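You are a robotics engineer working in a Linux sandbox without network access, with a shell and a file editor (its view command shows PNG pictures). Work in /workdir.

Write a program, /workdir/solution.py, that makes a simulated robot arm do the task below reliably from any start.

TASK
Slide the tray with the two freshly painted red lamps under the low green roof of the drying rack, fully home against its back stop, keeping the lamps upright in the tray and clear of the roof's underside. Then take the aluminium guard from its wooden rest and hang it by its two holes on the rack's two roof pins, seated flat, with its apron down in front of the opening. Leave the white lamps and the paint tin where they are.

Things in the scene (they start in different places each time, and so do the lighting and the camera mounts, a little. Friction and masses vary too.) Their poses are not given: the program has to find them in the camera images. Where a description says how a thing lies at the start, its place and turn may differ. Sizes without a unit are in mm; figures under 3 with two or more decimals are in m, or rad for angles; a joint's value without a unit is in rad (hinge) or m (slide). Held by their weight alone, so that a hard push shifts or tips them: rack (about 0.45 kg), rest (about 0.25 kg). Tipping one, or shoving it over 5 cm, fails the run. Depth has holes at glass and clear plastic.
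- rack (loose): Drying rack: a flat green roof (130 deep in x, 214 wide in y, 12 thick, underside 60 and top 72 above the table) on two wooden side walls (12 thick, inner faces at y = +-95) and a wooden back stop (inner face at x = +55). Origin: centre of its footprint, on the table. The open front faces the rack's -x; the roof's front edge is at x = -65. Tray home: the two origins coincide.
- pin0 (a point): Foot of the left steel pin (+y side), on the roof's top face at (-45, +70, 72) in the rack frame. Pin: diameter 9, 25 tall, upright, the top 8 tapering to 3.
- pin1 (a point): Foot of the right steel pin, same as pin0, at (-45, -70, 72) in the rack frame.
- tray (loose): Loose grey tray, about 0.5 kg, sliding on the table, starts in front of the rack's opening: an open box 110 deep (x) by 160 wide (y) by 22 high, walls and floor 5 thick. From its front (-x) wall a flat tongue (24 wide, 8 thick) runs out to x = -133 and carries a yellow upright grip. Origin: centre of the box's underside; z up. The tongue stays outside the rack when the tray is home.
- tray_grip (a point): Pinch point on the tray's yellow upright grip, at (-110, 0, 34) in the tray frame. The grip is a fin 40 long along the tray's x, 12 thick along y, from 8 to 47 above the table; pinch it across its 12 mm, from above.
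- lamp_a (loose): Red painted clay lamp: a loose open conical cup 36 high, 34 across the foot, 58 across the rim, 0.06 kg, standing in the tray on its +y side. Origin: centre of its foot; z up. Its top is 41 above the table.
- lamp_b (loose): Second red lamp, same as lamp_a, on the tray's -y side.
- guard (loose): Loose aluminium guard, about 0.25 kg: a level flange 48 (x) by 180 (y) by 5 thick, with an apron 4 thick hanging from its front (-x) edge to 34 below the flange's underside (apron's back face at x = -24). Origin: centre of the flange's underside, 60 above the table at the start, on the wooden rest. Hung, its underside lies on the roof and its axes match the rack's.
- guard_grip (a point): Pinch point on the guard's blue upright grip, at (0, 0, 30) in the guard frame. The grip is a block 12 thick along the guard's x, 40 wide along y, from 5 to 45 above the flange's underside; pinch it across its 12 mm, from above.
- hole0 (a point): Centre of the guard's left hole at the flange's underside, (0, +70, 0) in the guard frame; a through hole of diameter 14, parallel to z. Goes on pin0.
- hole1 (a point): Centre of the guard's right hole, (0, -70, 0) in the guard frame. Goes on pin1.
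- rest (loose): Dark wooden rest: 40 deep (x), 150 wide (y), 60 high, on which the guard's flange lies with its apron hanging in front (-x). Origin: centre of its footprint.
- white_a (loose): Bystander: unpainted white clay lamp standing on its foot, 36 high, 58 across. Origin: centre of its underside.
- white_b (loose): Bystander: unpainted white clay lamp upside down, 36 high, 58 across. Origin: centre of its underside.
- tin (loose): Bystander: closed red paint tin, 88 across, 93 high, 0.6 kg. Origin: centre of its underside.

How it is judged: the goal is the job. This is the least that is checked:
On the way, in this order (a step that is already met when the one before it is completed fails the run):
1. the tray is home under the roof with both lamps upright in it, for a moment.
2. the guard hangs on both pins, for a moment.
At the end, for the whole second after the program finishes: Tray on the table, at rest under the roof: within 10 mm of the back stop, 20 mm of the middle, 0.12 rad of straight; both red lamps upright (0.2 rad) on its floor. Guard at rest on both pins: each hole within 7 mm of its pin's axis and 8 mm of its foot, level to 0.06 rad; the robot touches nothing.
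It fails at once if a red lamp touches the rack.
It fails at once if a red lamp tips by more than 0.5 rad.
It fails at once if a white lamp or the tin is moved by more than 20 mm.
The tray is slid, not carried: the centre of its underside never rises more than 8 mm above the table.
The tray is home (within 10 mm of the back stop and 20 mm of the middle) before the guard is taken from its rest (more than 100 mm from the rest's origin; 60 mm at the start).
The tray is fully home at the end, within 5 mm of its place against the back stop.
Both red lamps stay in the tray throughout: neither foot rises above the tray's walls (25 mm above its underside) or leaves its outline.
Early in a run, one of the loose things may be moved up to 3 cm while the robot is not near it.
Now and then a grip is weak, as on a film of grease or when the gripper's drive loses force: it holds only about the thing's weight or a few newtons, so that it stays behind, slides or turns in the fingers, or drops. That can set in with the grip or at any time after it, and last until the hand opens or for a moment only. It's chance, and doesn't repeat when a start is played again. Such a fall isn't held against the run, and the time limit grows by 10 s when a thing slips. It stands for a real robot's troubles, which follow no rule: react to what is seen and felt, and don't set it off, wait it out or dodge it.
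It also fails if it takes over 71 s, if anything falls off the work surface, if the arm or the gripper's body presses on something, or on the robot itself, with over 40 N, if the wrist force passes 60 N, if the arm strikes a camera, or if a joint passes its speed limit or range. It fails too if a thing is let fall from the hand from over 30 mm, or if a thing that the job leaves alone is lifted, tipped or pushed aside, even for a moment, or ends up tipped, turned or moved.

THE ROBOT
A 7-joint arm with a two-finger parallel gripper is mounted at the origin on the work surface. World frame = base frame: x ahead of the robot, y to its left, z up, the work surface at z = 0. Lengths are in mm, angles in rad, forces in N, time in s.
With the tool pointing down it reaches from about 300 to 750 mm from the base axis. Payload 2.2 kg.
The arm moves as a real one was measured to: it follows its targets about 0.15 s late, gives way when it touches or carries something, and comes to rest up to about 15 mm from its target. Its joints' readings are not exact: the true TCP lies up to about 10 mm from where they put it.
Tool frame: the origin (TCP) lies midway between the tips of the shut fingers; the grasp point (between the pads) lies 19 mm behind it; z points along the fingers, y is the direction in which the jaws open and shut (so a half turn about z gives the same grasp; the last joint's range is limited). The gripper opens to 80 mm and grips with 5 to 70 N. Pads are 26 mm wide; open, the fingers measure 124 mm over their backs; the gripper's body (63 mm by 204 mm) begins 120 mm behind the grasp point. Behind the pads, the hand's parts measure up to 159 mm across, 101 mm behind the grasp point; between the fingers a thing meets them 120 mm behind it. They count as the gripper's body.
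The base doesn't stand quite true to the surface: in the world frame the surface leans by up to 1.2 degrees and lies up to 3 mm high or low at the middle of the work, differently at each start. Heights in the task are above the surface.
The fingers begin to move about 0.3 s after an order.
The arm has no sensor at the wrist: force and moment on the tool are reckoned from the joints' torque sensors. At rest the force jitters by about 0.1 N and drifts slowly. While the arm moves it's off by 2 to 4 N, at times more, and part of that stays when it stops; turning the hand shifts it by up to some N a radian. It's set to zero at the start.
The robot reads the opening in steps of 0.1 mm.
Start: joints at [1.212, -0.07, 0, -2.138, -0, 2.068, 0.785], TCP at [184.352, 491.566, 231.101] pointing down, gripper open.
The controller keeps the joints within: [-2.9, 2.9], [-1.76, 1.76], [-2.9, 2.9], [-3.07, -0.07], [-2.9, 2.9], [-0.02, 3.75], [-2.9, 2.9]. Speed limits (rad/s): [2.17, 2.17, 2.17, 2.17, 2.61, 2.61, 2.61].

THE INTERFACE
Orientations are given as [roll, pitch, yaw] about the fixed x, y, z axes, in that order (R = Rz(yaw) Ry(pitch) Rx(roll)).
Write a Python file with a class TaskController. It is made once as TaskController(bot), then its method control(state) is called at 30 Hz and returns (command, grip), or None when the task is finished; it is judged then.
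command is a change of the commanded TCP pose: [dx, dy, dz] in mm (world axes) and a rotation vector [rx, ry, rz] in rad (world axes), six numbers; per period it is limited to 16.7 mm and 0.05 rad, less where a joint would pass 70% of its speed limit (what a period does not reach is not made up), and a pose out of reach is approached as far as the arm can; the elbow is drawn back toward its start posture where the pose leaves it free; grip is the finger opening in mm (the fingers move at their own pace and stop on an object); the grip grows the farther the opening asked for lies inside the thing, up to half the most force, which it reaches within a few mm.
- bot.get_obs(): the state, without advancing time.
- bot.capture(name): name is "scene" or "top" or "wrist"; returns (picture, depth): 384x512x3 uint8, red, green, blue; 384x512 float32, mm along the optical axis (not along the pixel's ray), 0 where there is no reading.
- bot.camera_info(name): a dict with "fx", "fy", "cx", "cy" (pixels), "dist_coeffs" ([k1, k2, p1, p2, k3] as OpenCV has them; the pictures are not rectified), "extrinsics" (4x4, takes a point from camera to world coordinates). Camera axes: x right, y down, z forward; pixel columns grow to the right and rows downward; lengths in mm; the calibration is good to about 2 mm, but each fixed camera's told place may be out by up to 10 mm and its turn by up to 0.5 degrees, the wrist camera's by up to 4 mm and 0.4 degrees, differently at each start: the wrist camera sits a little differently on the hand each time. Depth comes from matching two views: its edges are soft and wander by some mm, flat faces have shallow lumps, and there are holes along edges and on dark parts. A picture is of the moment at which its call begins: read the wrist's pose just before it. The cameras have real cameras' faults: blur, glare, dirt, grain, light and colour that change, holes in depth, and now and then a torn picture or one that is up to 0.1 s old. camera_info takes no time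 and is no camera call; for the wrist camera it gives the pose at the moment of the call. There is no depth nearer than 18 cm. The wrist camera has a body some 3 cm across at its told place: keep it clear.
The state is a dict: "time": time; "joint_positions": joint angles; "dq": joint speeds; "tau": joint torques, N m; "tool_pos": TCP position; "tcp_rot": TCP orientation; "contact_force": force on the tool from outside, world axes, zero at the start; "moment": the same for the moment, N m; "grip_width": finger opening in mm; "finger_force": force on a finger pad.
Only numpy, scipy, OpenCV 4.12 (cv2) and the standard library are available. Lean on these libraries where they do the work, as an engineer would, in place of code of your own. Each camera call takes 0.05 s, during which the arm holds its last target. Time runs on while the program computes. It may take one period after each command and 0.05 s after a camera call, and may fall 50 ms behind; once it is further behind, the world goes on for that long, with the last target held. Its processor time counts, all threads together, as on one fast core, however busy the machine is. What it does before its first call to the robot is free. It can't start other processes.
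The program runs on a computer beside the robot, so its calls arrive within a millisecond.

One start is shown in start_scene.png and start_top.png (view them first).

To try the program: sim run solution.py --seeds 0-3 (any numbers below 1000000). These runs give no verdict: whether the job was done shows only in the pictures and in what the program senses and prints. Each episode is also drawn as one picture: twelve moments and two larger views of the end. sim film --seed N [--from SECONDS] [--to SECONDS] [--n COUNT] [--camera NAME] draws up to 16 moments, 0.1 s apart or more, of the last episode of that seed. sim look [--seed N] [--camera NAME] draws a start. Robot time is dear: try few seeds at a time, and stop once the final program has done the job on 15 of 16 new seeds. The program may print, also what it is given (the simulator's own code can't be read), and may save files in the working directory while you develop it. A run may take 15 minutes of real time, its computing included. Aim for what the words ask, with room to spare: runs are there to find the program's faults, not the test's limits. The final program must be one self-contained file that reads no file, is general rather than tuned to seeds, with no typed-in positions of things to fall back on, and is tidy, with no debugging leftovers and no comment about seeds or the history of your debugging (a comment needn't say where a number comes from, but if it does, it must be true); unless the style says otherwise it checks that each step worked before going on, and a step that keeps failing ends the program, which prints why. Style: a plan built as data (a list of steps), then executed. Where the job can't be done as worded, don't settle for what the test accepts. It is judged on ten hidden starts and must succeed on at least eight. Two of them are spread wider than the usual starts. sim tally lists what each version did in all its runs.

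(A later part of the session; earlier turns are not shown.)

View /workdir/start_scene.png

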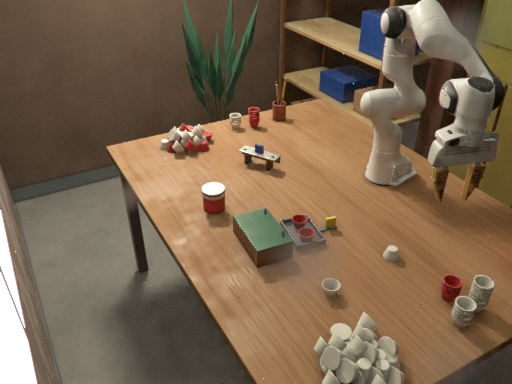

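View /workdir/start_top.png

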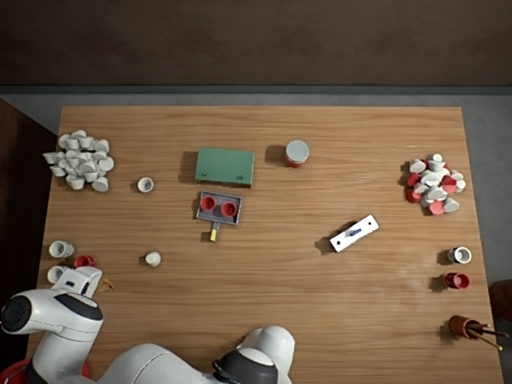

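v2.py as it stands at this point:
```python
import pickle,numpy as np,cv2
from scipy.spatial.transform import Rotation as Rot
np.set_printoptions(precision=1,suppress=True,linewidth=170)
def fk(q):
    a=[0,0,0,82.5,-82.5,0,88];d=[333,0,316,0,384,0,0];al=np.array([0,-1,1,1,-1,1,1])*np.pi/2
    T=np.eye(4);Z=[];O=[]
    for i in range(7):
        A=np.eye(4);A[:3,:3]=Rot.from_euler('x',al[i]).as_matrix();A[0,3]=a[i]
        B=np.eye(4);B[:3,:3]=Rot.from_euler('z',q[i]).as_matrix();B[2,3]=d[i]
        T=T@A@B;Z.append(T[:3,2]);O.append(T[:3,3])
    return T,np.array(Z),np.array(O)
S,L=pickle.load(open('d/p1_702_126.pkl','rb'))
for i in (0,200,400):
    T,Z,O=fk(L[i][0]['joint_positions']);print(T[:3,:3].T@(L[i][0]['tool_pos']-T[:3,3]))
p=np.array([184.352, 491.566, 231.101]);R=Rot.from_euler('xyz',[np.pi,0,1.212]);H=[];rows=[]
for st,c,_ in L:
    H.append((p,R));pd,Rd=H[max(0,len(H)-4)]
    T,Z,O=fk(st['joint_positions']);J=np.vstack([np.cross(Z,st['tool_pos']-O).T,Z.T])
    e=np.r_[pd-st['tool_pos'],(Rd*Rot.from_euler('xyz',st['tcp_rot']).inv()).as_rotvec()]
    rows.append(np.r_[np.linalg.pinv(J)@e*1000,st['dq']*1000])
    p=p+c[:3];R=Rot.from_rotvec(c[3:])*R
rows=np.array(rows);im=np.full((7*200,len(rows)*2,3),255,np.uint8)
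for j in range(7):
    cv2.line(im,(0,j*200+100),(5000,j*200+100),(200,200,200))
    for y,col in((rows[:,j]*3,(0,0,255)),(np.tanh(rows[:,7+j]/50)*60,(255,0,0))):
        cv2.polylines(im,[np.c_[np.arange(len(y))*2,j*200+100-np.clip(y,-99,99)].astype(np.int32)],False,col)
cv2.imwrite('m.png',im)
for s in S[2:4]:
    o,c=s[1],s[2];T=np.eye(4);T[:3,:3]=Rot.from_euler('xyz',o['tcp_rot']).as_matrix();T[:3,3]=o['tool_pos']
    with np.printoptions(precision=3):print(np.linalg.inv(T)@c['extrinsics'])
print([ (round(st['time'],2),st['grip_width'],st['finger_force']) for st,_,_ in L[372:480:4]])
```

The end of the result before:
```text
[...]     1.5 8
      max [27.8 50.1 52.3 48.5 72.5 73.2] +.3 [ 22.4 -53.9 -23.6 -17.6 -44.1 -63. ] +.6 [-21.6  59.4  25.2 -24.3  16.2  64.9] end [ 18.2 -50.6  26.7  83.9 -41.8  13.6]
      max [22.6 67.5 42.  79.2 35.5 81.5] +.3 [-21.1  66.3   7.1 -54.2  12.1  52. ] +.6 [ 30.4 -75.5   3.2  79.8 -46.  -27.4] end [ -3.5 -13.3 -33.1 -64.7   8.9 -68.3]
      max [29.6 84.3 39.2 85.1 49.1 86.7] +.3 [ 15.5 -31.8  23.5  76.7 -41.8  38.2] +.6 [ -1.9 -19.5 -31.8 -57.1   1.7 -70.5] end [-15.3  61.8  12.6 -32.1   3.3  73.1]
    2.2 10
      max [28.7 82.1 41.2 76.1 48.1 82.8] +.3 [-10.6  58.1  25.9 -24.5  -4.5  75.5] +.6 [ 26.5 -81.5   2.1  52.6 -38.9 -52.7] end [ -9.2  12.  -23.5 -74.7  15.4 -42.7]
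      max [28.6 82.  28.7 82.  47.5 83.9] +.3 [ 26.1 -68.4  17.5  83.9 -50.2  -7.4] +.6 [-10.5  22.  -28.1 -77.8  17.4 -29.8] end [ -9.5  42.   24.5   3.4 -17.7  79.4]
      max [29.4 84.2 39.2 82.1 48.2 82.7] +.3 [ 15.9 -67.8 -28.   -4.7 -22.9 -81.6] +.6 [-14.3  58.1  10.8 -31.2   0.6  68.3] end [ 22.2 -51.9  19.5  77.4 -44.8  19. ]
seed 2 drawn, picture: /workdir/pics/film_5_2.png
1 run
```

```bash
cd /workdir; cat > solution.py <<'E'
"""Slide the lamp tray into the drying rack, then hang the guard on the rack's pins.

The top camera gives rough places. Everything finer comes from fitting box models
of the things to the edges and depth that the wrist camera sees. A held thing and
the rack are measured with the same camera, so its mounting error cancels out.
Poses are 4x4 matrices; lengths are in mm, angles in rad, forces in N, time in s.
"""
from collections import Counter, deque, namedtuple
from functools import cached_property
from itertools import product

import cv2
import numpy as np
from scipy.optimize import least_squares
from scipy.spatial.transform import Rotation

cv2.setNumThreads(1)


class StepFailed(Exception):
    """A step did not have the effect it should have had."""


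def require(condition, reason):
    if not condition:
        raise StepFailed(reason)


# ---------------------------------------------------------------- poses

def pose(x=0.0, y=0.0, z=0.0, roll=0.0, pitch=0.0, yaw=0.0):
    T = np.eye(4)
    T[:3, :3] = Rotation.from_euler("xyz", [roll, pitch, yaw]).as_matrix()
    T[:3, 3] = x, y, z
    return T


def apply(T, points):
    return points @ T[:3, :3].T + T[:3, 3]


def relative(frame, T):
    """T expressed in the given frame."""
    return np.linalg.solve(frame, T)


def difference(a, b):
    """Shift and rotation vector, in the parent's axes, that take pose b to pose a."""
    turn = Rotation.from_matrix(a[:3, :3] @ b[:3, :3].T).as_rotvec()
    return np.r_[a[:3, 3] - b[:3, 3], turn]


def displaced(T, step):
    """T moved by a shift and a rotation vector in the parent's axes."""
    moved = T.copy()
    moved[:3, 3] += step[:3]
    moved[:3, :3] = Rotation.from_rotvec(step[3:]).as_matrix() @ T[:3, :3]
    return moved


def nudged(T, step):
    """T moved by a shift and a rotation vector in its own axes."""
    return T @ displaced(np.eye(4), step)


def apart(a, b):
    """Distance and angle between two poses."""
    step = difference(a, b)
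    return np.linalg.norm(step[:3]), np.linalg.norm(step[3:])


def close(a, b, distance, angle):
    shift, turn = apart(a, b)
    return shift < distance and turn < angle


def heading(T):
    """Yaw of a frame, taken from its y axis so that pitching does not affect it."""
    return np.arctan2(-T[0, 1], T[1, 1])


def flattened(T):
    return pose(T[0, 3], T[1, 3], yaw=heading(T))


def tilt(T):
    return np.arccos(np.clip(T[2, 2], -1, 1))


# ---------------------------------------------------------------- models

def spaced(low, high, pitch):
    count = max(1, int((high - low) / pitch))
    return low + (np.arange(count) + 0.5) * (high - low) / count


class Solid:
    """A thing made of boxes (x0, x1, y0, y1, z0, z1), sampled along its edges and faces.

    Boxes in `bulk` take up room but offer no edges or faces to fit.
    `holes` are circles (x, y, z, radius) in faces that look up.
    """

    def __init__(self, boxes, bulk=(), holes=(), pitch=4.0):
        bounds = np.array([*boxes, *bulk], float).reshape(-1, 3, 2)
        self.low, self.high = bounds[..., 0], bounds[..., 1]
        edges, faces = [], []
        axes = np.eye(3)
        for box, a in product(bounds[:len(boxes)], range(3)):
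            b, c = (a + 1) % 3, (a + 2) % 3
            for i, j, s in product((0, 1), (0, 1), spaced(*box[a] + [1, -1], pitch)):
                point = s * axes[a] + box[b, i] * axes[b] + box[c, j] * axes[c]
                edges.append((point, axes[a], (2 * i - 1) * axes[b], (2 * j - 1) * axes[c]))
            for i, s, t in product((0, 1), spaced(*box[b], 2 * pitch), spaced(*box[c], 2 * pitch)):
                if min(np.ptp(box[b]), np.ptp(box[c])) > 10:
                    faces.append((box[a, i] * axes[a] + s * axes[b] + t * axes[c], (2 * i - 1) * axes[a]))
        edges, faces = np.array(edges), np.array(faces)
        point, _, left, right = edges.transpose(1, 0, 2)
        exposed = np.minimum(self.distance(point + 0.3 * (left - right)),
                             self.distance(point + 0.3 * (right - left))) > 0
        edges = list(edges[exposed])
        for (x, y, z, radius), angle in product(holes, spaced(0, 2 * np.pi, 0.4)):
            out = np.array([np.cos(angle), np.sin(angle), 0])
            edges.append(([x, y, z] + radius * out, np.cross(axes[2], out), axes[2], -out))
        self.edges = np.array(edges)        # point, tangent, normals of the two faces
        self.faces = faces[self.distance(faces[:, 0] + 0.3 * faces[:, 1]) > 0]   # point, normal

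    def distance(self, points):
        """Signed distance of points from the surface."""
        q = np.maximum(self.low - points[:, None], points[:, None] - self.high)
        return (np.linalg.norm(np.maximum(q, 0), axis=2) + np.minimum(q.max(axis=2), 0)).min(axis=1)

    def hides(self, points, eye):
        """Which points cannot be seen from the eye."""
        scale = 1 / (eye - points + 1e-9)[:, None]
        a = (self.low + 0.2 - points[:, None]) * scale
        b = (self.high - 0.2 - points[:, None]) * scale
        enter, leave = np.minimum(a, b).max(axis=2), np.maximum(a, b).min(axis=2)
        return ((enter < leave) & (leave > 0)).any(axis=1)

    def relief(self, x, y, base):
        """Height of the top surface over (x, y), and a mask of the outline with a margin."""
        height, near = np.zeros(x.shape, np.float32), np.zeros(x.shape, bool)
        for low, high in zip(self.low, self.high):
            outside = np.max([low[0] - x, x - high[0], low[1] - y, y - high[1]], axis=0)
            height[outside <= 0] = np.maximum(height[outside <= 0], base + high[2])
            near |= outside < 14
        return height, near.astype(np.float32)


ROOF_TOP, ROOF_FRONT, PIN_HEIGHT = 72, -65, 25
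REST_HEIGHT, APRON_DROP = 60, 34

RACK = Solid([(-65, 65, -107, 107, 60, 72)],
             bulk=[(-64, 64, 95, 106, 0, 59), (-64, 64, -106, -95, 0, 59), (55, 64, -95, 95, 0, 59),
                   (-49, -41, 66, 74, 72, 97), (-49, -41, -74, -66, 72, 97)], pitch=5)
TRAY = Solid([(-55, 55, -80, 80, 0, 5),
              (-55, -50, -80, 80, 5, 22), (50, 55, -80, 80, 5, 22),
              (-50, 50, -80, -75, 5, 22), (-50, 50, 75, 80, 5, 22),
              (-133, -55, -12, 12, 0, 8), (-130, -90, -6, 6, 8, 47)],
             bulk=[(-25, 25, 13, 63, 5, 25), (-25, 25, -63, -13, 5, 25)])
GUARD = Solid([(-28, 24, -90, 90, 0, 5), (-28, -24, -90, 90, -34, 0), (-6, 6, -20, 20, 5, 45)],
              holes=[(0, 70, 5, 7), (0, -70, 5, 7)], pitch=3)

GUARD_HUNG = pose(-45, 0, ROOF_TOP)                         # in the rack's frame
HOLES = np.array([[0, 70, 0], [0, -70, 0]], float)          # in the guard's frame
TRAY_CORNERS = np.array([[55, 80, 0], [55, -80, 0]], float)

# Tool poses in the frames of the things. The camera is over the tray, or over the guard's left hole.
ALONG, ACROSS = pose(roll=np.pi), pose(roll=np.pi, yaw=np.pi / 2)
TRAY_GRASP = pose(-110, 0, 17) @ ALONG
GUARD_GRASP = pose(0, 0, 13) @ ACROSS

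# How far a fit may be expected to leave its starting pose: x, y, z, roll, pitch, yaw.
STANDING = np.array([20, 20, 1.0, 0.003, 0.003, 0.3])
FREE = np.array([20, 20, 10, 0.2, 0.2, 0.3])
PINCHED = np.array([5, 10, 10, 0.2, 0.01, 0.1])


# ---------------------------------------------------------------- vision

def tool_pose(state):
    return pose(*state["tool_pos"], *state["tcp_rot"])


class View:
    """One rectified picture with its depth and the poses it was taken at."""

    def __init__(self, bot, name):
        state, info = bot.get_obs(), bot.camera_info(name)
        picture, depth = bot.capture(name)
        self.tool, self.camera = tool_pose(state), np.array(info["extrinsics"], float)
        self.focal = np.array([info["fx"], info["fy"]])
        self.centre = np.array([info["cx"], info["cy"]])
        K = np.array([[info["fx"], 0, info["cx"]], [0, info["fy"], info["cy"]], [0, 0, 1]])
        maps = cv2.initUndistortRectifyMap(K, np.array(info["dist_coeffs"]), None, K,
                                           depth.shape[::-1], cv2.CV_32FC1)
        self.picture = cv2.remap(picture, *maps, cv2.INTER_LINEAR, borderMode=cv2.BORDER_REPLICATE)
        self.clear = np.zeros(depth.shape, np.uint8)
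        self.clear[4:-4, 4:-4] = 1
        if name == "wrist":
            self._mask_fingers(state["grip_width"] / 2)
        self.depth = cv2.remap(depth, *maps, cv2.INTER_NEAREST) * self.clear

    def _mask_fingers(self, half):
        outline = np.array([(x, y, z) for x in (-18, 15) for y, z in
                            ((half - 4, 2), (half + 7, 2), (half - 4, -110), (half + 42, -110))])
        for side in (1, -1):
            pixels, _ = self.project(apply(self.tool, outline * [1, side, 1]))
            cv2.fillConvexPoly(self.clear, cv2.convexHull(pixels.astype(np.int32)), 0)

    def project(self, points):
        local = (points - self.camera[:3, 3]) @ self.camera[:3, :3]
        return local[:, :2] / local[:, 2:] * self.focal + self.centre, local[:, 2]

    def back_project(self, pixels, depth):
        rays = np.c_[(pixels - self.centre) / self.focal, np.ones(len(pixels))]
        return apply(self.camera, rays * depth[:, None])

    def sample(self, image, pixels):
        """Image values at the nearest pixels; the border stands for all that lies outside."""
        u, v = np.clip(np.rint(pixels), 0, np.array(image.shape[1::-1]) - 1).astype(int).T
        return image[v, u]

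    def points(self, mask):
        v, u = np.nonzero(mask & (self.depth > 0))
        return self.back_project(np.c_[u, v], self.depth[v, u])

    @cached_property
    def cloud(self):
        return self.points(True)

    @cached_property
    def colour(self):
        """Lab picture in which hue counts for more than brightness, as shadows keep their hue."""
        lab = cv2.cvtColor(self.picture, cv2.COLOR_RGB2Lab).astype(np.float32)
        return cv2.GaussianBlur(lab, (0, 0), 0.7) * np.float32([0.5, 1.5, 1.5])

    @cached_property
    def grain(self):
        """Typical change of colour from one pixel to the next."""
        rows = self.colour[::6]
        return max(0.7, float(np.median(np.linalg.norm(np.diff(rows, axis=1), axis=2))))

    def table(self, near, radius=300):
        """The table's plane around a place, as (a, b, c) in z = a x + b y + c."""
        points = self.cloud[::23]
        points = points[(np.linalg.norm(points[:, :2] - near, axis=1) < radius) & (abs(points[:, 2]) < 40)]
        require(len(points) > 100, "too little of the table is in view")
        A = np.c_[points[:, :2], np.ones(len(points))]
        plane = np.array([0, 0, np.median(points[:, 2])])
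        for band in (15, 8, 5, 3, 3):
            on = abs(points[:, 2] - A @ plane) < band
            plane = np.linalg.lstsq(A[on], points[on, 2], rcond=None)[0]
        return plane

    def visible(self, solid, T, points, others):
        """Which of a solid's points are in the picture with nothing in front of them."""
        world = apply(T, points)
        seen = self.sample(self.clear, self.project(world)[0]) > 0
        for blocker, place in [(solid, T), *others]:
            to_local = np.linalg.inv(place)
            seen[seen] = ~blocker.hides(apply(to_local, world[seen]), apply(to_local, self.camera[:3, 3]))
        return seen


def on_table(plane, x, y, yaw):
    a, b, c = plane
    return pose(x, y, a * x + b * y + c, roll=np.arctan(b), pitch=-np.arctan(a)) @ pose(yaw=yaw)


def search_relief(view, solid, guess, radius, turn, base=0, cell=3.0, ceiling=125):
    """Find a level thing near a guess by matching its relief against the view's height map."""
    plane = view.table(guess[:2, 3], radius + 250)
    half = int(150 / cell)
    size = 2 * (half + int(radius / cell)) + 1
    corner = guess[:2, 3] - size * cell / 2
    points = view.cloud
    height = points[:, 2] - points[:, :2] @ plane[:2] - plane[2]
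    index = np.floor((points[:, :2] - corner) / cell).astype(int)
    keep = ((index >= 0) & (index < size)).all(axis=1) & (height < ceiling) & (height > -25)
    flat = index[keep] @ [size, 1]
    count = np.bincount(flat, minlength=size * size).reshape(size, size)
    total = np.bincount(flat, height[keep], size * size).reshape(size, size)
    heights = (total / np.maximum(count, 1)).astype(np.float32)     # unseen cells score nothing
    x, y = (np.mgrid[-half:half + 1, -half:half + 1] * cell).astype(np.float32)
    best = (-np.inf, None)
    for yaw in heading(guess) + spaced(-turn, turn, 0.08):
        c, s = np.cos(yaw), np.sin(yaw)
        relief, near = solid.relief(c * x + s * y, c * y - s * x, base)
        score = (2 * cv2.matchTemplate(heights, relief, cv2.TM_CCORR)
                 - cv2.matchTemplate(heights ** 2, near, cv2.TM_CCORR)) / (relief ** 2).sum()
        at = np.unravel_index(score.argmax(), score.shape)
        if score[at] > best[0]:
            best = score[at], on_table(plane, *(corner + (np.array(at) + half + 0.5) * cell), yaw)
    return best[1] @ pose(z=base), best[0]


Fit = namedtuple("Fit", "pose edge_support depth_support")
PROFILE_STEP = 0.5      # pixels


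def edge_profiles(view, solid, T, others, reach):
    """Contrast across each visible model edge, out to `reach` pixels on both sides.

    Also returns how many pixels each edge moves per unit change of the pose.
    """
    point, tangent, left, right = solid.edges.transpose(1, 0, 2)
    sight = relative(T, view.camera)[:3, 3] - point
    seen = ((left * sight).sum(axis=1) > 0) | ((right * sight).sum(axis=1) > 0)
    seen[seen] = view.visible(solid, T, point[seen], others)
    point, tangent = point[seen], tangent[seen]
    pixels, _ = view.project(apply(T, point))
    flow = np.stack([view.project(apply(T, point + axis))[0] - pixels for axis in np.eye(3)], axis=2)
    along = np.einsum("nij,nj->ni", flow, tangent)
    length = np.linalg.norm(along, axis=1)
    keep = length > 0.5 * np.linalg.norm(flow, axis=1).max(axis=1)
    require(keep.sum() >= 12, "too little of the thing is in view")
    point, pixels, flow, along = point[keep], pixels[keep], flow[keep], along[keep] / length[keep, None]
    across = along[:, ::-1] * [1, -1]
    shift = np.einsum("ni,nij->nj", across, flow)
    offsets = np.arange(-reach - PROFILE_STEP, reach + 1.5 * PROFILE_STEP, PROFILE_STEP)
    colours = 0
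    for side in (-1.5, 0, 1.5):
        grid = (pixels + side * along)[:, None] + offsets[:, None] * across[:, None]
        colours = colours + cv2.remap(view.colour, grid.astype(np.float32), None, cv2.INTER_LINEAR,
                                      borderMode=cv2.BORDER_REPLICATE) / 3
    contrast = np.linalg.norm(colours[:, 2:] - colours[:, :-2], axis=2) / view.grain
    return contrast, np.c_[shift, np.cross(point, shift)]


def sweep_edges(view, solid, T, others, radius, turn):
    """Try a grid of shifts and turns in the thing's own plane for the best edge contrast."""
    reach = 30
    contrast, jacobian = edge_profiles(view, solid, T, others, reach)
    stride = 1 + len(contrast) // 150
    contrast, jacobian = contrast[::stride], jacobian[::stride]
    merit = cv2.blur(contrast ** 2 / (contrast ** 2 + 16), (3, 1))
    merit[:, [0, -1]] = 0
    shifts, turns = np.linspace(-radius, radius, 15), np.linspace(-turn, turn, 11)
    steps = np.array(list(product(shifts, shifts, turns)), np.float32)
    index = (jacobian[:, [0, 1, 5]].astype(np.float32) @ steps.T + reach) / PROFILE_STEP + 0.5
    score = np.take_along_axis(merit, np.clip(index, 0, merit.shape[1] - 1).astype(int), axis=1).mean(axis=0)
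    x, y, yaw = steps[score.argmax()]
    return T @ pose(x, y, yaw=yaw)


def edge_offsets(contrast, reach):
    """Sub-pixel offset of the best peak in each profile, and how far it can be trusted."""
    before, middle, after = contrast[:, :-2], contrast[:, 1:-1], contrast[:, 2:]
    offsets = np.arange(middle.shape[1]) * PROFILE_STEP - reach + PROFILE_STEP
    trust = (middle > before) * (middle >= after) * middle ** 2 / (middle ** 2 + 9)
    peak = (trust * np.exp(-(offsets / reach) ** 2)).argmax(axis=1)
    before, middle, after, trust = (a[np.arange(len(peak)), peak] for a in (before, middle, after, trust))
    fraction = 0.5 * (after - before) / np.maximum(2 * middle - before - after, 1e-6)
    return offsets[peak] + PROFILE_STEP * np.clip(fraction, -0.5, 0.5), trust


def depth_offsets(view, solid, T, others):
    """How far the measured surface lies outside each visible model face, and its Jacobian."""
    point, normal = solid.faces.transpose(1, 0, 2)
    sight = relative(T, view.camera)[:3, 3] - point
    seen = (normal * sight).sum(axis=1) > 0.55 * np.linalg.norm(sight, axis=1)
    seen[seen] = view.visible(solid, T, point[seen], others)
    pixels, _ = view.project(apply(T, point[seen]))
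    depth = view.sample(view.depth, pixels)
    point, normal = point[seen][depth > 0], normal[seen][depth > 0]
    measured = apply(np.linalg.inv(T), view.back_project(pixels[depth > 0], depth[depth > 0]))
    return ((measured - point) * normal).sum(axis=1), np.c_[normal, np.cross(point, normal)]


def fit(view, solid, start, freedom, others=(), sweep=None):
    """Fit a solid's pose to edges and depth by reweighted least squares.

    `others` lists (solid, pose) pairs that may hide parts of it; `sweep` is the (radius, turn)
    of a search made first, for a start that is not already good to a few pixels.
    """
    T = sweep_edges(view, solid, start, others, *sweep) if sweep else start
    for reach in (5, 3, 2):
        contrast, edge_rows = edge_profiles(view, solid, T, others, reach)
        edge, trust = edge_offsets(contrast, reach)
        depth, depth_rows = depth_offsets(view, solid, T, others)
        rows = np.vstack([edge_rows, depth_rows, np.eye(6)])
        wanted = np.r_[edge, depth, difference(relative(T, start), np.eye(4))]
        weight = np.r_[trust * 0.3, np.full(len(depth), 4 / (len(depth) + 30)), freedom ** -2.0]
        scale = np.r_[np.full(len(edge), 0.3 * reach), np.full(len(depth), 0.8 * reach), np.full(6, np.inf)]
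        step = np.zeros(6)
        for _ in range(5):
            weighted = rows.T * (weight / (1 + ((wanted - rows @ step) / scale) ** 2))
            step = np.linalg.solve(weighted @ rows, weighted @ wanted)
        T = nudged(T, step)
    edge_support = np.mean((abs(edge - edge_rows @ step) < 1) & (trust > 0.4))
    depth_support = np.mean(abs(depth - depth_rows @ step) < 3.5) if len(depth) > 10 else np.nan
    return Fit(T, edge_support, depth_support)
E
cat > tv.py <<'E'
import pickle,sys,time,cv2,numpy as np
import solution as S
from solution import *
np.set_printoptions(precision=2,suppress=True,linewidth=170)
class B:
    def __init__(s,sh): s.sh=sh
    def get_obs(s): return s.sh[1]
    def camera_info(s,n): return s.sh[2]
    def capture(s,n): return s.sh[3],s.sh[4]
def vec(T): return np.r_[T[:3,3],Rotation.from_matrix(T[:3,:3]).as_euler('xyz')*1000]
def draw(v,items,Z=2):
    im=v.picture[...,::-1].copy(); im[v.clear==0]//=2
    im=cv2.resize(im,None,fx=Z,fy=Z,interpolation=cv2.INTER_CUBIC)
    for so,T in items:
        p=so.edges[:,0];p=p[v.visible(so,T,p,[i for i in items if i[0] is not so])]
        for u in v.project(apply(T,p))[0]: cv2.circle(im,tuple(np.rint((u+.5)*Z-.5).astype(int)),1,(255,0,255),-1)
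    return im
if __name__=='__main__':
  for n,f in enumerate(['d/p1_702_126.pkl','d/p1_694_90.pkl','d/p1_658_94.pkl']):
    sh,_=pickle.load(open(f,'rb'));V={s[0]:View(B(s),s[0] if len(s[0])>1 else 'wrist') for s in sh}
    t=time.time()
    r,sc=search_relief(V['top'],RACK,pose(550,0),450,1.1,cell=5);g,sg=search_relief(V['top'],GUARD,pose(500,0),500,1.3,60,cell=5)
    print(f,vec(r),sc,vec(g),sg,time.time()-t);ims=[]
    def go(tag,so,guess,fr,rad,turn,base=0,**k):
        v=V[tag];t=time.time();T,sc=search_relief(v,so,guess,rad,turn,base,**k);t1=time.time()
        F=fit(v,so,T,fr,sweep=(7,.07));print(' ',tag,vec(F.pose),'d',vec(relative(T,F.pose)),'%.2f %.2f %.2f  t %.3f %.3f'%(sc,*F[1:],t1-t,time.time()-t1))
        ims.append(draw(v,[(so,F.pose)]));return F.pose
    for tag in 'def':go(tag,RACK,r,STANDING,60,.3)
    go('scene',RACK,r,STANDING,60,.3,cell=5)
    tr=go('a',TRAY,r@pose(-170),STANDING,110,.7,ceiling=55)
    for tag in 'bc':go(tag,TRAY,tr,STANDING,40,.3,ceiling=55)
    for tag in 'gh':go(tag,GUARD,g,FREE,60,.3,60)
    cv2.imwrite(f'm{n+1}.png',np.vstack([np.hstack([ims[i] for i in r_]) for r_ in((0,1),(4,6),(7,8))]))
E
OMP_NUM_THREADS=1 python3 tv.py
```

View /workdir/m1.png

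```text
d/p1_702_126.pkl [700.   125.    -8.09  10.04  17.48 162.98] 0.86343044 [ 506.15 -265.39   53.04   10.21   17.41  203.15] 0.82464576 0.13597750663757324
  d [711.7  103.86   3.19 -10.84  -3.51 171.63] d [-0.33 -0.06 -2.42  0.26 -0.17  8.82] 0.94 0.97 0.98  t 0.035 0.108
  e [707.7  123.98   4.66 -13.97  -3.61 169.7 ] d [ -5.16  -2.83  -0.38  -0.29   0.1  -78.81] 0.56 0.39 0.82  t 0.041 0.012
  f [712.58  99.18   5.34 -14.51  -3.31 168.63] d [ -7.18  -6.24  -0.36  -0.1    0.16 -79.88] 0.65 0.77 1.00  t 0.038 0.012
  scene [707.31 111.19 -15.35   9.24  15.12 180.13] d [-3.27 -3.32 -0.42 -0.25 -0.05 17.31] 0.73 0.63 0.62  t 0.039 0.015
  a [556.62  69.81   6.28  -9.73  -3.52 130.75] d [ 0.29 -0.63 -0.81 -0.09 -0.51 50.29] 0.43 0.99 0.81  t 0.054 0.017
  b [555.02  72.12   7.18  -6.47  -2.11 133.51] d [ 1.29 -0.86 -0.69  0.06  0.16  2.8 ] 0.58 0.99 0.85  t 0.030 0.014
  c [554.22  73.06   6.74  -5.52  -2.27 135.47] d [ 0.62  0.18 -0.82 -0.12  0.15  4.76] 0.55 0.96 0.84  t 0.034 0.015
  g [ 510.59 -287.3    67.    -18.28   13.46  155.24] d [ 0.78 -2.46 -0.56  4.7   3.45 38.1 ] 0.81 0.98 0.97  t 0.032 0.015
  h [ 506.7  -261.37   66.69  -20.47   26.57  154.58] d [ 0.19 -0.4  -0.43  1.71 17.63 37.75] 0.53 0.53 0.72  t 0.035 0.014
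d/p1_694_90.pkl [695.    85.     0.08  -3.62  11.98 -81.49] 0.8699831 [ 495.75 -319.84   63.62   -2.17   12.64   40.63] 0.87294006 0.10334897041320801
  d [701.16  79.61   7.9   -5.07  -7.15 -58.16] d [ 0.1   0.63 -1.33 -0.02 -0.08 23.28] 0.92 1.00 1.00  t 0.024 0.012
  e [704.12  87.08   8.54  -8.85  -7.4  -60.4 ] d [ -2.91  -6.91  -0.34  -0.39   0.27 -64.67] 0.66 0.49 0.94  t 0.025 0.011
  f [704.44  79.46   8.71  -9.24  -7.23 -61.41] d [ -5.59  -5.52  -0.23  -0.11   0.33 -65.68] 0.72 0.83 1.00  t 0.026 0.011
  scene [706.49  89.8    1.8    0.16   7.84 -40.43] d [ 1.91 -5.07 -0.74  0.42  0.09 41.02] 0.72 0.88 0.53  t 0.021 0.014
  a [ 554.6    98.76    9.95   -1.6    -7.46 -132.9 ] d [ 2.01  0.26  0.04  0.3  -0.07 30.9 ] 0.47 0.98 0.76  t 0.054 0.016
  b [ 552.87  101.35   11.66    2.42   -6.04 -129.51] d [ 1.31 -0.25  0.21  0.38 -0.02  3.41] 0.52 0.99 0.79  t 0.025 0.014
  c [ 552.08  102.22   11.47    3.91   -6.18 -128.24] d [ 0.41  0.52  0.06  0.66 -0.12  4.67] 0.44 0.99 0.77  t 0.025 0.014
  g [ 502.39 -324.48   68.71  -22.38   11.43   51.75] d [ 0.1  -2.94  0.18 -1.3   3.44 11.17] 0.88 1.00 0.97  t 0.025 0.013
  h [ 502.57 -322.7    69.16  -24.9     6.22   54.21] d [ 0.18 -7.1   0.19 -4.89 -0.63 13.55] 0.63 0.94 0.97  t 0.032 0.013
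d/p1_658_94.pkl [ 655.     95.     -1.58   -7.21   -3.62 -162.96] 0.87742364 [ 429.85 -204.54   60.22   -7.9    -1.62  121.87] 0.82618284 0.10560131072998047
  d [ 667.62   85.44    3.42  -16.07  -32.46 -196.75] d [  0.69  -0.44  -0.45   0.11  -0.16 -33.72] 0.92 0.51 1.00  t 0.025 0.013
  e [ 675.36   92.12    3.38  -11.27  -39.03 -199.08] d [ -3.14  -3.43  -0.42  -0.23   0.23 -35.97] 0.69 0.41 0.93  t 0.026 0.012
  f [ 674.42   81.25    3.85  -11.95  -39.33 -200.24] d [ -0.8   -4.94  -0.41  -0.21   0.14 -37.14] 0.76 0.73 1.00  t 0.026 0.012
  scene [ 660.92   86.44    0.86   -8.63   -7.6  -188.99] d [-1.85 -9.3  -0.36  0.43 -0.37 59.7 ] 0.69 0.84 0.59  t 0.021 0.014
  a [ 516.48  149.85    0.52   -6.26  -32.66 -360.93] d [  0.13  -2.83  -0.74   0.19  -0.27 -33.1 ] 0.51 0.94 0.83  t 0.054 0.017
  b [ 514.17  153.2     1.44   -1.47  -29.77 -357.12] d [ 0.5   0.57 -0.72  0.35  0.1   4.16] 0.59 0.96 0.95  t 0.026 0.015
  c [ 513.23  154.23    0.85   -0.59  -28.65 -356.99] d [ 3.12 -0.54 -0.83  0.5  -0.    4.27] 0.54 0.92 0.96  t 0.027 0.015
  g [ 448.28 -213.31   60.92  -23.86  -24.1    63.46] d [ 1.84 -4.39 -1.03  4.03  0.53 27.34] 0.84 0.98 0.96  t 0.026 0.014
  h [ 446.93 -198.     60.91  -27.21  -24.63   66.09] d [ 3.67 -1.05 -0.69 -0.77  1.03 29.97] 0.57 0.61 0.81  t 0.026 0.013
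```

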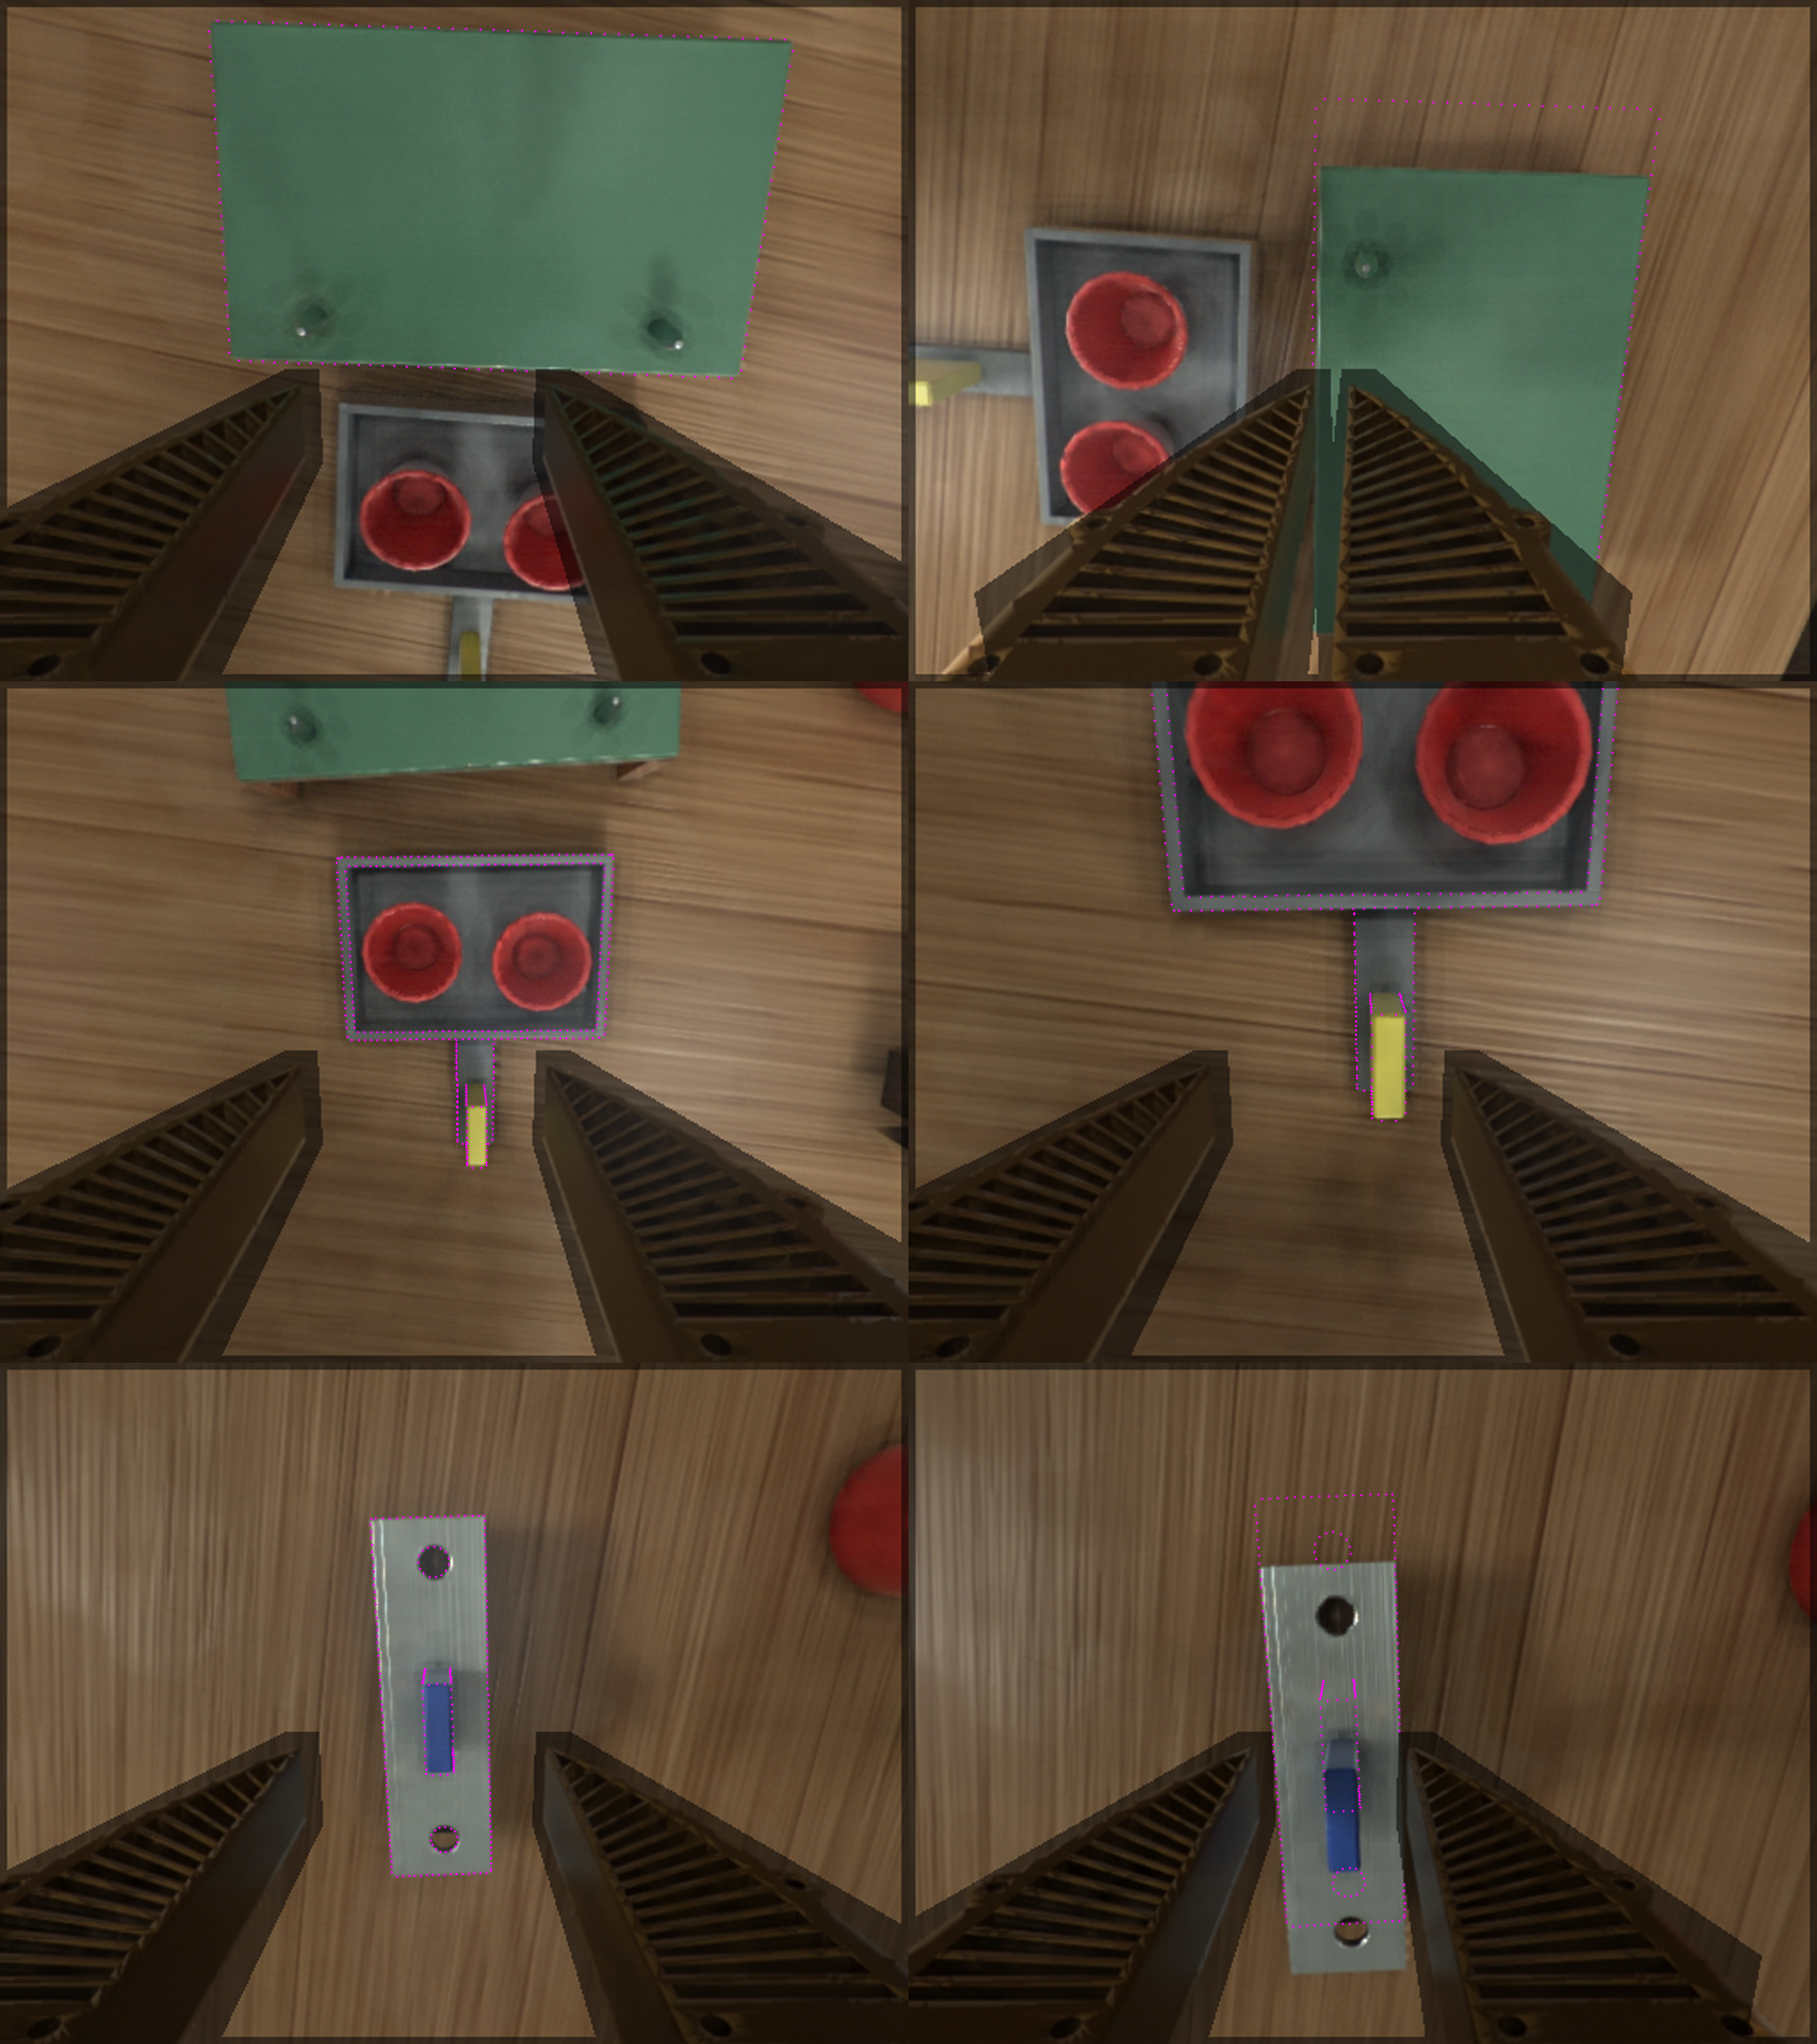

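```bash
cd /workdir; python3 - <<'E'
s=open('solution.py').read()
s=s.replace("""     # unseen cells score nothing
""","""
    seen = (count > 0).astype(np.float32)
""")
s=s.replace("""        score = (2 * cv2.matchTemplate(heights, relief, cv2.TM_CCORR)
                 - cv2.matchTemplate(heights ** 2, near, cv2.TM_CCORR)) / (relief ** 2).sum()
""","""        # Summed over the cells seen: relief^2 - 2 (height - relief)^2.
        score = (4 * cv2.matchTemplate(heights, relief, cv2.TM_CCORR)
                 - 2 * cv2.matchTemplate(heights ** 2, near, cv2.TM_CCORR)
                 - cv2.matchTemplate(seen, relief ** 2, cv2.TM_CCORR)) / (relief ** 2).sum()
""")
open('solution.py','w').write(s)
s=open('tv.py').read()
s=s.replace("        ims.append(","""        d0=v.depth;v.depth=d0*0;G=fit(v,so,F.pose,np.array([20,20,20,.002,.002,.3]));v.depth=d0;dd,_=depth_offsets(v,so,G.pose,[]);print('       edges only',vec(relative(F.pose,G.pose)),'%.2f depth off %.2f dist %.0f'%(G[1],np.median(dd),v.camera[2,3]-G.pose[2,3]))
        ims.append(""")
open('tv2.py','w').write(s)
E
OMP_NUM_THREADS=1 python3 tv2.py
```

```text
d/p1_702_126.pkl [705.   125.    -8.18  10.04  17.48 162.98] 0.8082599 [ 506.15 -265.39   53.04   10.21   17.41  203.15] 0.7566567 0.16564130783081055
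  d [711.7  103.86   3.19 -10.84  -3.51 171.65] d [ 0.66 -0.22 -2.42  0.26 -0.17  8.85] 0.88 0.95 0.98  t 0.035 0.103
       edges only [ 0.12 -0.12 -1.14 -0.04  0.01 -0.12] 1.00 depth off 3.21 dist 312
  e [711.75 100.1    5.07 -13.73  -3.66 170.5 ] d [ -6.78  -5.39  -0.31  -0.05   0.03 -78.01] 0.53 0.79 1.00  t 0.050 0.011
       edges only [ 1.4   0.17 -3.18  0.04 -0.    0.43] 1.00 depth off 3.23 dist 314
  f [712.58  99.18   5.34 -14.51  -3.31 168.87] d [ -5.47  -3.58  -0.37  -0.11   0.16 -79.63] 0.62 0.77 1.00  t 0.041 0.011
       edges only [ 1.24  0.14 -3.42 -0.02  0.    0.55] 1.00 depth off 3.51 dist 354
  scene [707.32 111.08 -15.4    9.29  15.26 179.43] d [  1.29  -4.38  -0.48  -0.26  -0.06 -69.11] 0.66 0.63 0.63  t 0.041 0.014
       edges only [ 1.23  1.59  1.58 -0.11  0.    0.39] 0.64 depth off -3.34 dist 1069
  a [556.62  69.81   6.28  -9.73  -3.51 130.74] d [ 1.29 -0.71 -0.81 -0.09 -0.5  50.29] 0.09 0.99 0.81  t 0.071 0.016
       edges only [-0.16 -0.05 -1.42 -0.06 -0.03 -0.25] 1.00 depth off 2.69 dist 380
  b [555.02  72.12   7.17  -6.47  -2.11 133.5 ] d [ 1.29 -0.86 -0.69  0.06  0.16  2.79] 0.29 0.99 0.85  t 0.035 0.015
       edges only [-0.02 -0.04 -0.76 -0.04 -0.02 -0.13] 1.00 depth off 1.75 dist 291
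  c [554.22  73.06   6.73  -5.52  -2.26 135.46] d [ 0.62  0.18 -0.83 -0.12  0.16  4.75] 0.28 0.96 0.84  t 0.036 0.014
       edges only [-0.03 -0.02 -0.45 -0.16 -0.    0.03] 0.96 depth off 1.48 dist 249
  g [ 510.59 -287.3    67.    -18.28   13.46  155.24] d [ 0.78 -2.46 -0.56  4.7   3.45 38.1 ] 0.77 0.98 0.97  t 0.038 0.014
       edges only [-0.01 -0.13 -0.47 -0.04 -0.01 -0.07] 0.98 depth off 0.75 dist 288
  h [ 510.55 -285.86   67.03  -17.34   14.57  154.67] d [ 0.62 -3.95 -0.64  4.83  5.63 37.58] 0.48 0.96 0.98  t 0.038 0.014
       edges only [-0.01 -0.05 -0.12 -0.09  0.02 -0.07] 0.95 depth off 0.13 dist 239
d/p1_694_90.pkl [695.    85.     0.08  -2.63  12.23   0.  ] 0.82707864 [ 495.75 -319.84   63.62   -2.17   12.64   40.63] 0.79276603 0.1397688388824463
  d [701.16  79.61   7.89  -5.08  -7.15 -58.14] d [ 0.1   0.63 -1.33 -0.03 -0.08 27.55] 0.85 1.00 1.00  t 0.031 0.013
       edges only [ 0.05  0.01 -0.53 -0.04 -0.03  0.13] 1.00 depth off 1.92 dist 307
  e [703.6   80.35   8.73  -8.87  -7.36 -59.84] d [ -3.4   -7.65  -0.21  -0.4    0.3  -59.87] 0.63 0.74 1.00  t 0.032 0.012
       edges only [ 0.97  0.27 -2.18 -0.    0.01  1.6 ] 0.96 depth off 2.42 dist 309
  f [704.44  79.46   8.71  -9.24  -7.23 -61.47] d [ -5.57  -5.54  -0.22  -0.11   0.33 -61.5 ] 0.69 0.83 1.00  t 0.032 0.012
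       edges only [ 0.77  0.28 -2.28  0.05 -0.01  2.18] 1.00 depth off 2.72 dist 350
  scene [706.54  89.76   1.8    0.14   7.83 -40.08] d [ 1.57 -0.11 -0.73  0.39  0.09 45.61] 0.66 0.88 0.53  t 0.024 0.014
       edges only [-2.87 -5.36 -4.74  0.13 -0.   -1.17] 0.86 depth off 2.12 dist 1102
  a [ 554.61   98.76    9.96   -1.6    -7.46 -132.89] d [-0.69  1.67  0.04  0.3  -0.08 31.79] 0.00 0.98 0.76  t 0.072 0.016
       edges only [-0.01 -0.   -0.12  0.15 -0.05 -0.06] 0.98 depth off 0.56 dist 375
  b [ 552.87  101.35   11.66    2.42   -6.03 -129.54] d [ 1.31 -0.25  0.21  0.39 -0.02  3.36] 0.19 0.99 0.79  t 0.029 0.014
       edges only [-0.   -0.01  0.04  0.2  -0.01 -0.04] 0.99 depth off 0.16 dist 285
  c [ 552.08  102.22   11.47    3.91   -6.19 -128.26] d [ 0.41  0.52  0.06  0.66 -0.12  4.64] 0.12 0.98 0.77  t 0.030 0.014
       edges only [-0.   -0.    0.    0.3  -0.04 -0.08] 0.98 depth off 0.22 dist 244
  g [ 502.39 -324.48   68.71  -22.38   11.43   51.75] d [ 0.1  -2.94  0.18 -1.3   3.44 11.17] 0.83 1.00 0.97  t 0.032 0.014
       edges only [ 0.    0.02  0.22  0.02  0.01 -0.07] 0.99 depth off -0.42 dist 286
  h [ 502.57 -322.7    69.16  -24.85    6.19   54.1 ] d [ 0.3  -4.1   0.19 -4.84 -0.67 13.44] 0.60 0.93 0.97  t 0.033 0.014
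       edges only [ 0.    0.    0.03 -0.03 -0.    0.03] 0.94 depth off -0.04 dist 237
d/p1_658_94.pkl [ 655.     95.     -1.58   -7.21   -3.62 -162.96] 0.8315037 [ 429.85 -204.54   60.22   -7.9    -1.62  121.87] 0.7428533 0.14056158065795898
  d [ 667.62   85.44    3.42  -16.07  -32.46 -196.75] d [  0.69  -0.44  -0.45   0.11  -0.16 -33.72] 0.86 0.51 1.00  t 0.030 0.013
       edges only [ 0.79 -1.55 -3.77 -0.17 -0.03 -1.41] 1.00 depth off 3.83 dist 314
  e [ 673.3    82.35    3.61  -10.95  -39.28 -197.11] d [ -1.59  -6.99  -0.29   0.16  -0.04 -34.01] 0.66 0.75 0.99  t 0.032 0.011
       edges only [ 1.75  0.48 -3.97  0.06 -0.02 -0.11] 1.00 depth off 3.76 dist 315
  f [ 674.42   81.25    3.85  -11.95  -39.33 -200.24] d [ -0.8   -4.94  -0.41  -0.21   0.14 -37.14] 0.73 0.73 1.00  t 0.032 0.012
       edges only [ 1.54  0.44 -4.16 -0.11  0.    0.12] 0.98 depth off 4.11 dist 356
  scene [ 660.88   86.37    0.83   -8.64   -7.57 -188.79] d [ 0.51  1.55 -0.39  0.42 -0.34 59.9 ] 0.62 0.85 0.58  t 0.024 0.014
       edges only [ -4.21 -14.07 -11.6    0.02  -0.02  -0.11] 0.94 depth off 11.18 dist 1098
  a [ 516.48  149.85    0.52   -6.26  -32.66 -360.93] d [  0.13  -2.83  -0.74   0.19  -0.27 -33.1 ] 0.06 0.94 0.83  t 0.072 0.017
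       edges only [-0.23  0.02 -1.84  0.12 -0.02 -0.45] 0.95 depth off 3.14 dist 386
  b [ 514.17  153.2     1.44   -1.47  -29.77 -357.12] d [ 0.5   0.57 -0.72  0.35  0.1   4.16] 0.31 0.96 0.95  t 0.031 0.015
       edges only [-0.08  0.07 -1.24  0.25 -0.02  0.29] 0.97 depth off 2.05 dist 297
  c [ 513.23  154.23    0.85   -0.59  -28.65 -356.99] d [ 0.31 -1.6  -0.83  0.5  -0.    4.28] 0.28 0.92 0.96  t 0.032 0.015
       edges only [-0.05 -0.01 -0.86  0.3  -0.02 -0.33] 0.96 depth off 1.74 dist 255
  g [ 448.28 -213.31   60.92  -23.86  -24.1    63.46] d [ 1.84 -4.39 -1.03  4.03  0.53 27.34] 0.79 0.98 0.96  t 0.033 0.014
       edges only [ 0.01 -0.09 -0.94 -0.21 -0.02 -0.15] 0.98 depth off 1.49 dist 296
  h [ 447.76 -211.7    61.12  -24.12  -23.5    65.25] d [ 4.33 -5.78 -0.84  2.3   2.18 29.17] 0.52 0.96 0.98  t 0.033 0.013
       edges only [-0.01 -0.09 -0.45 -0.28 -0.   -0.31] 0.98 depth off 0.81 dist 244
```

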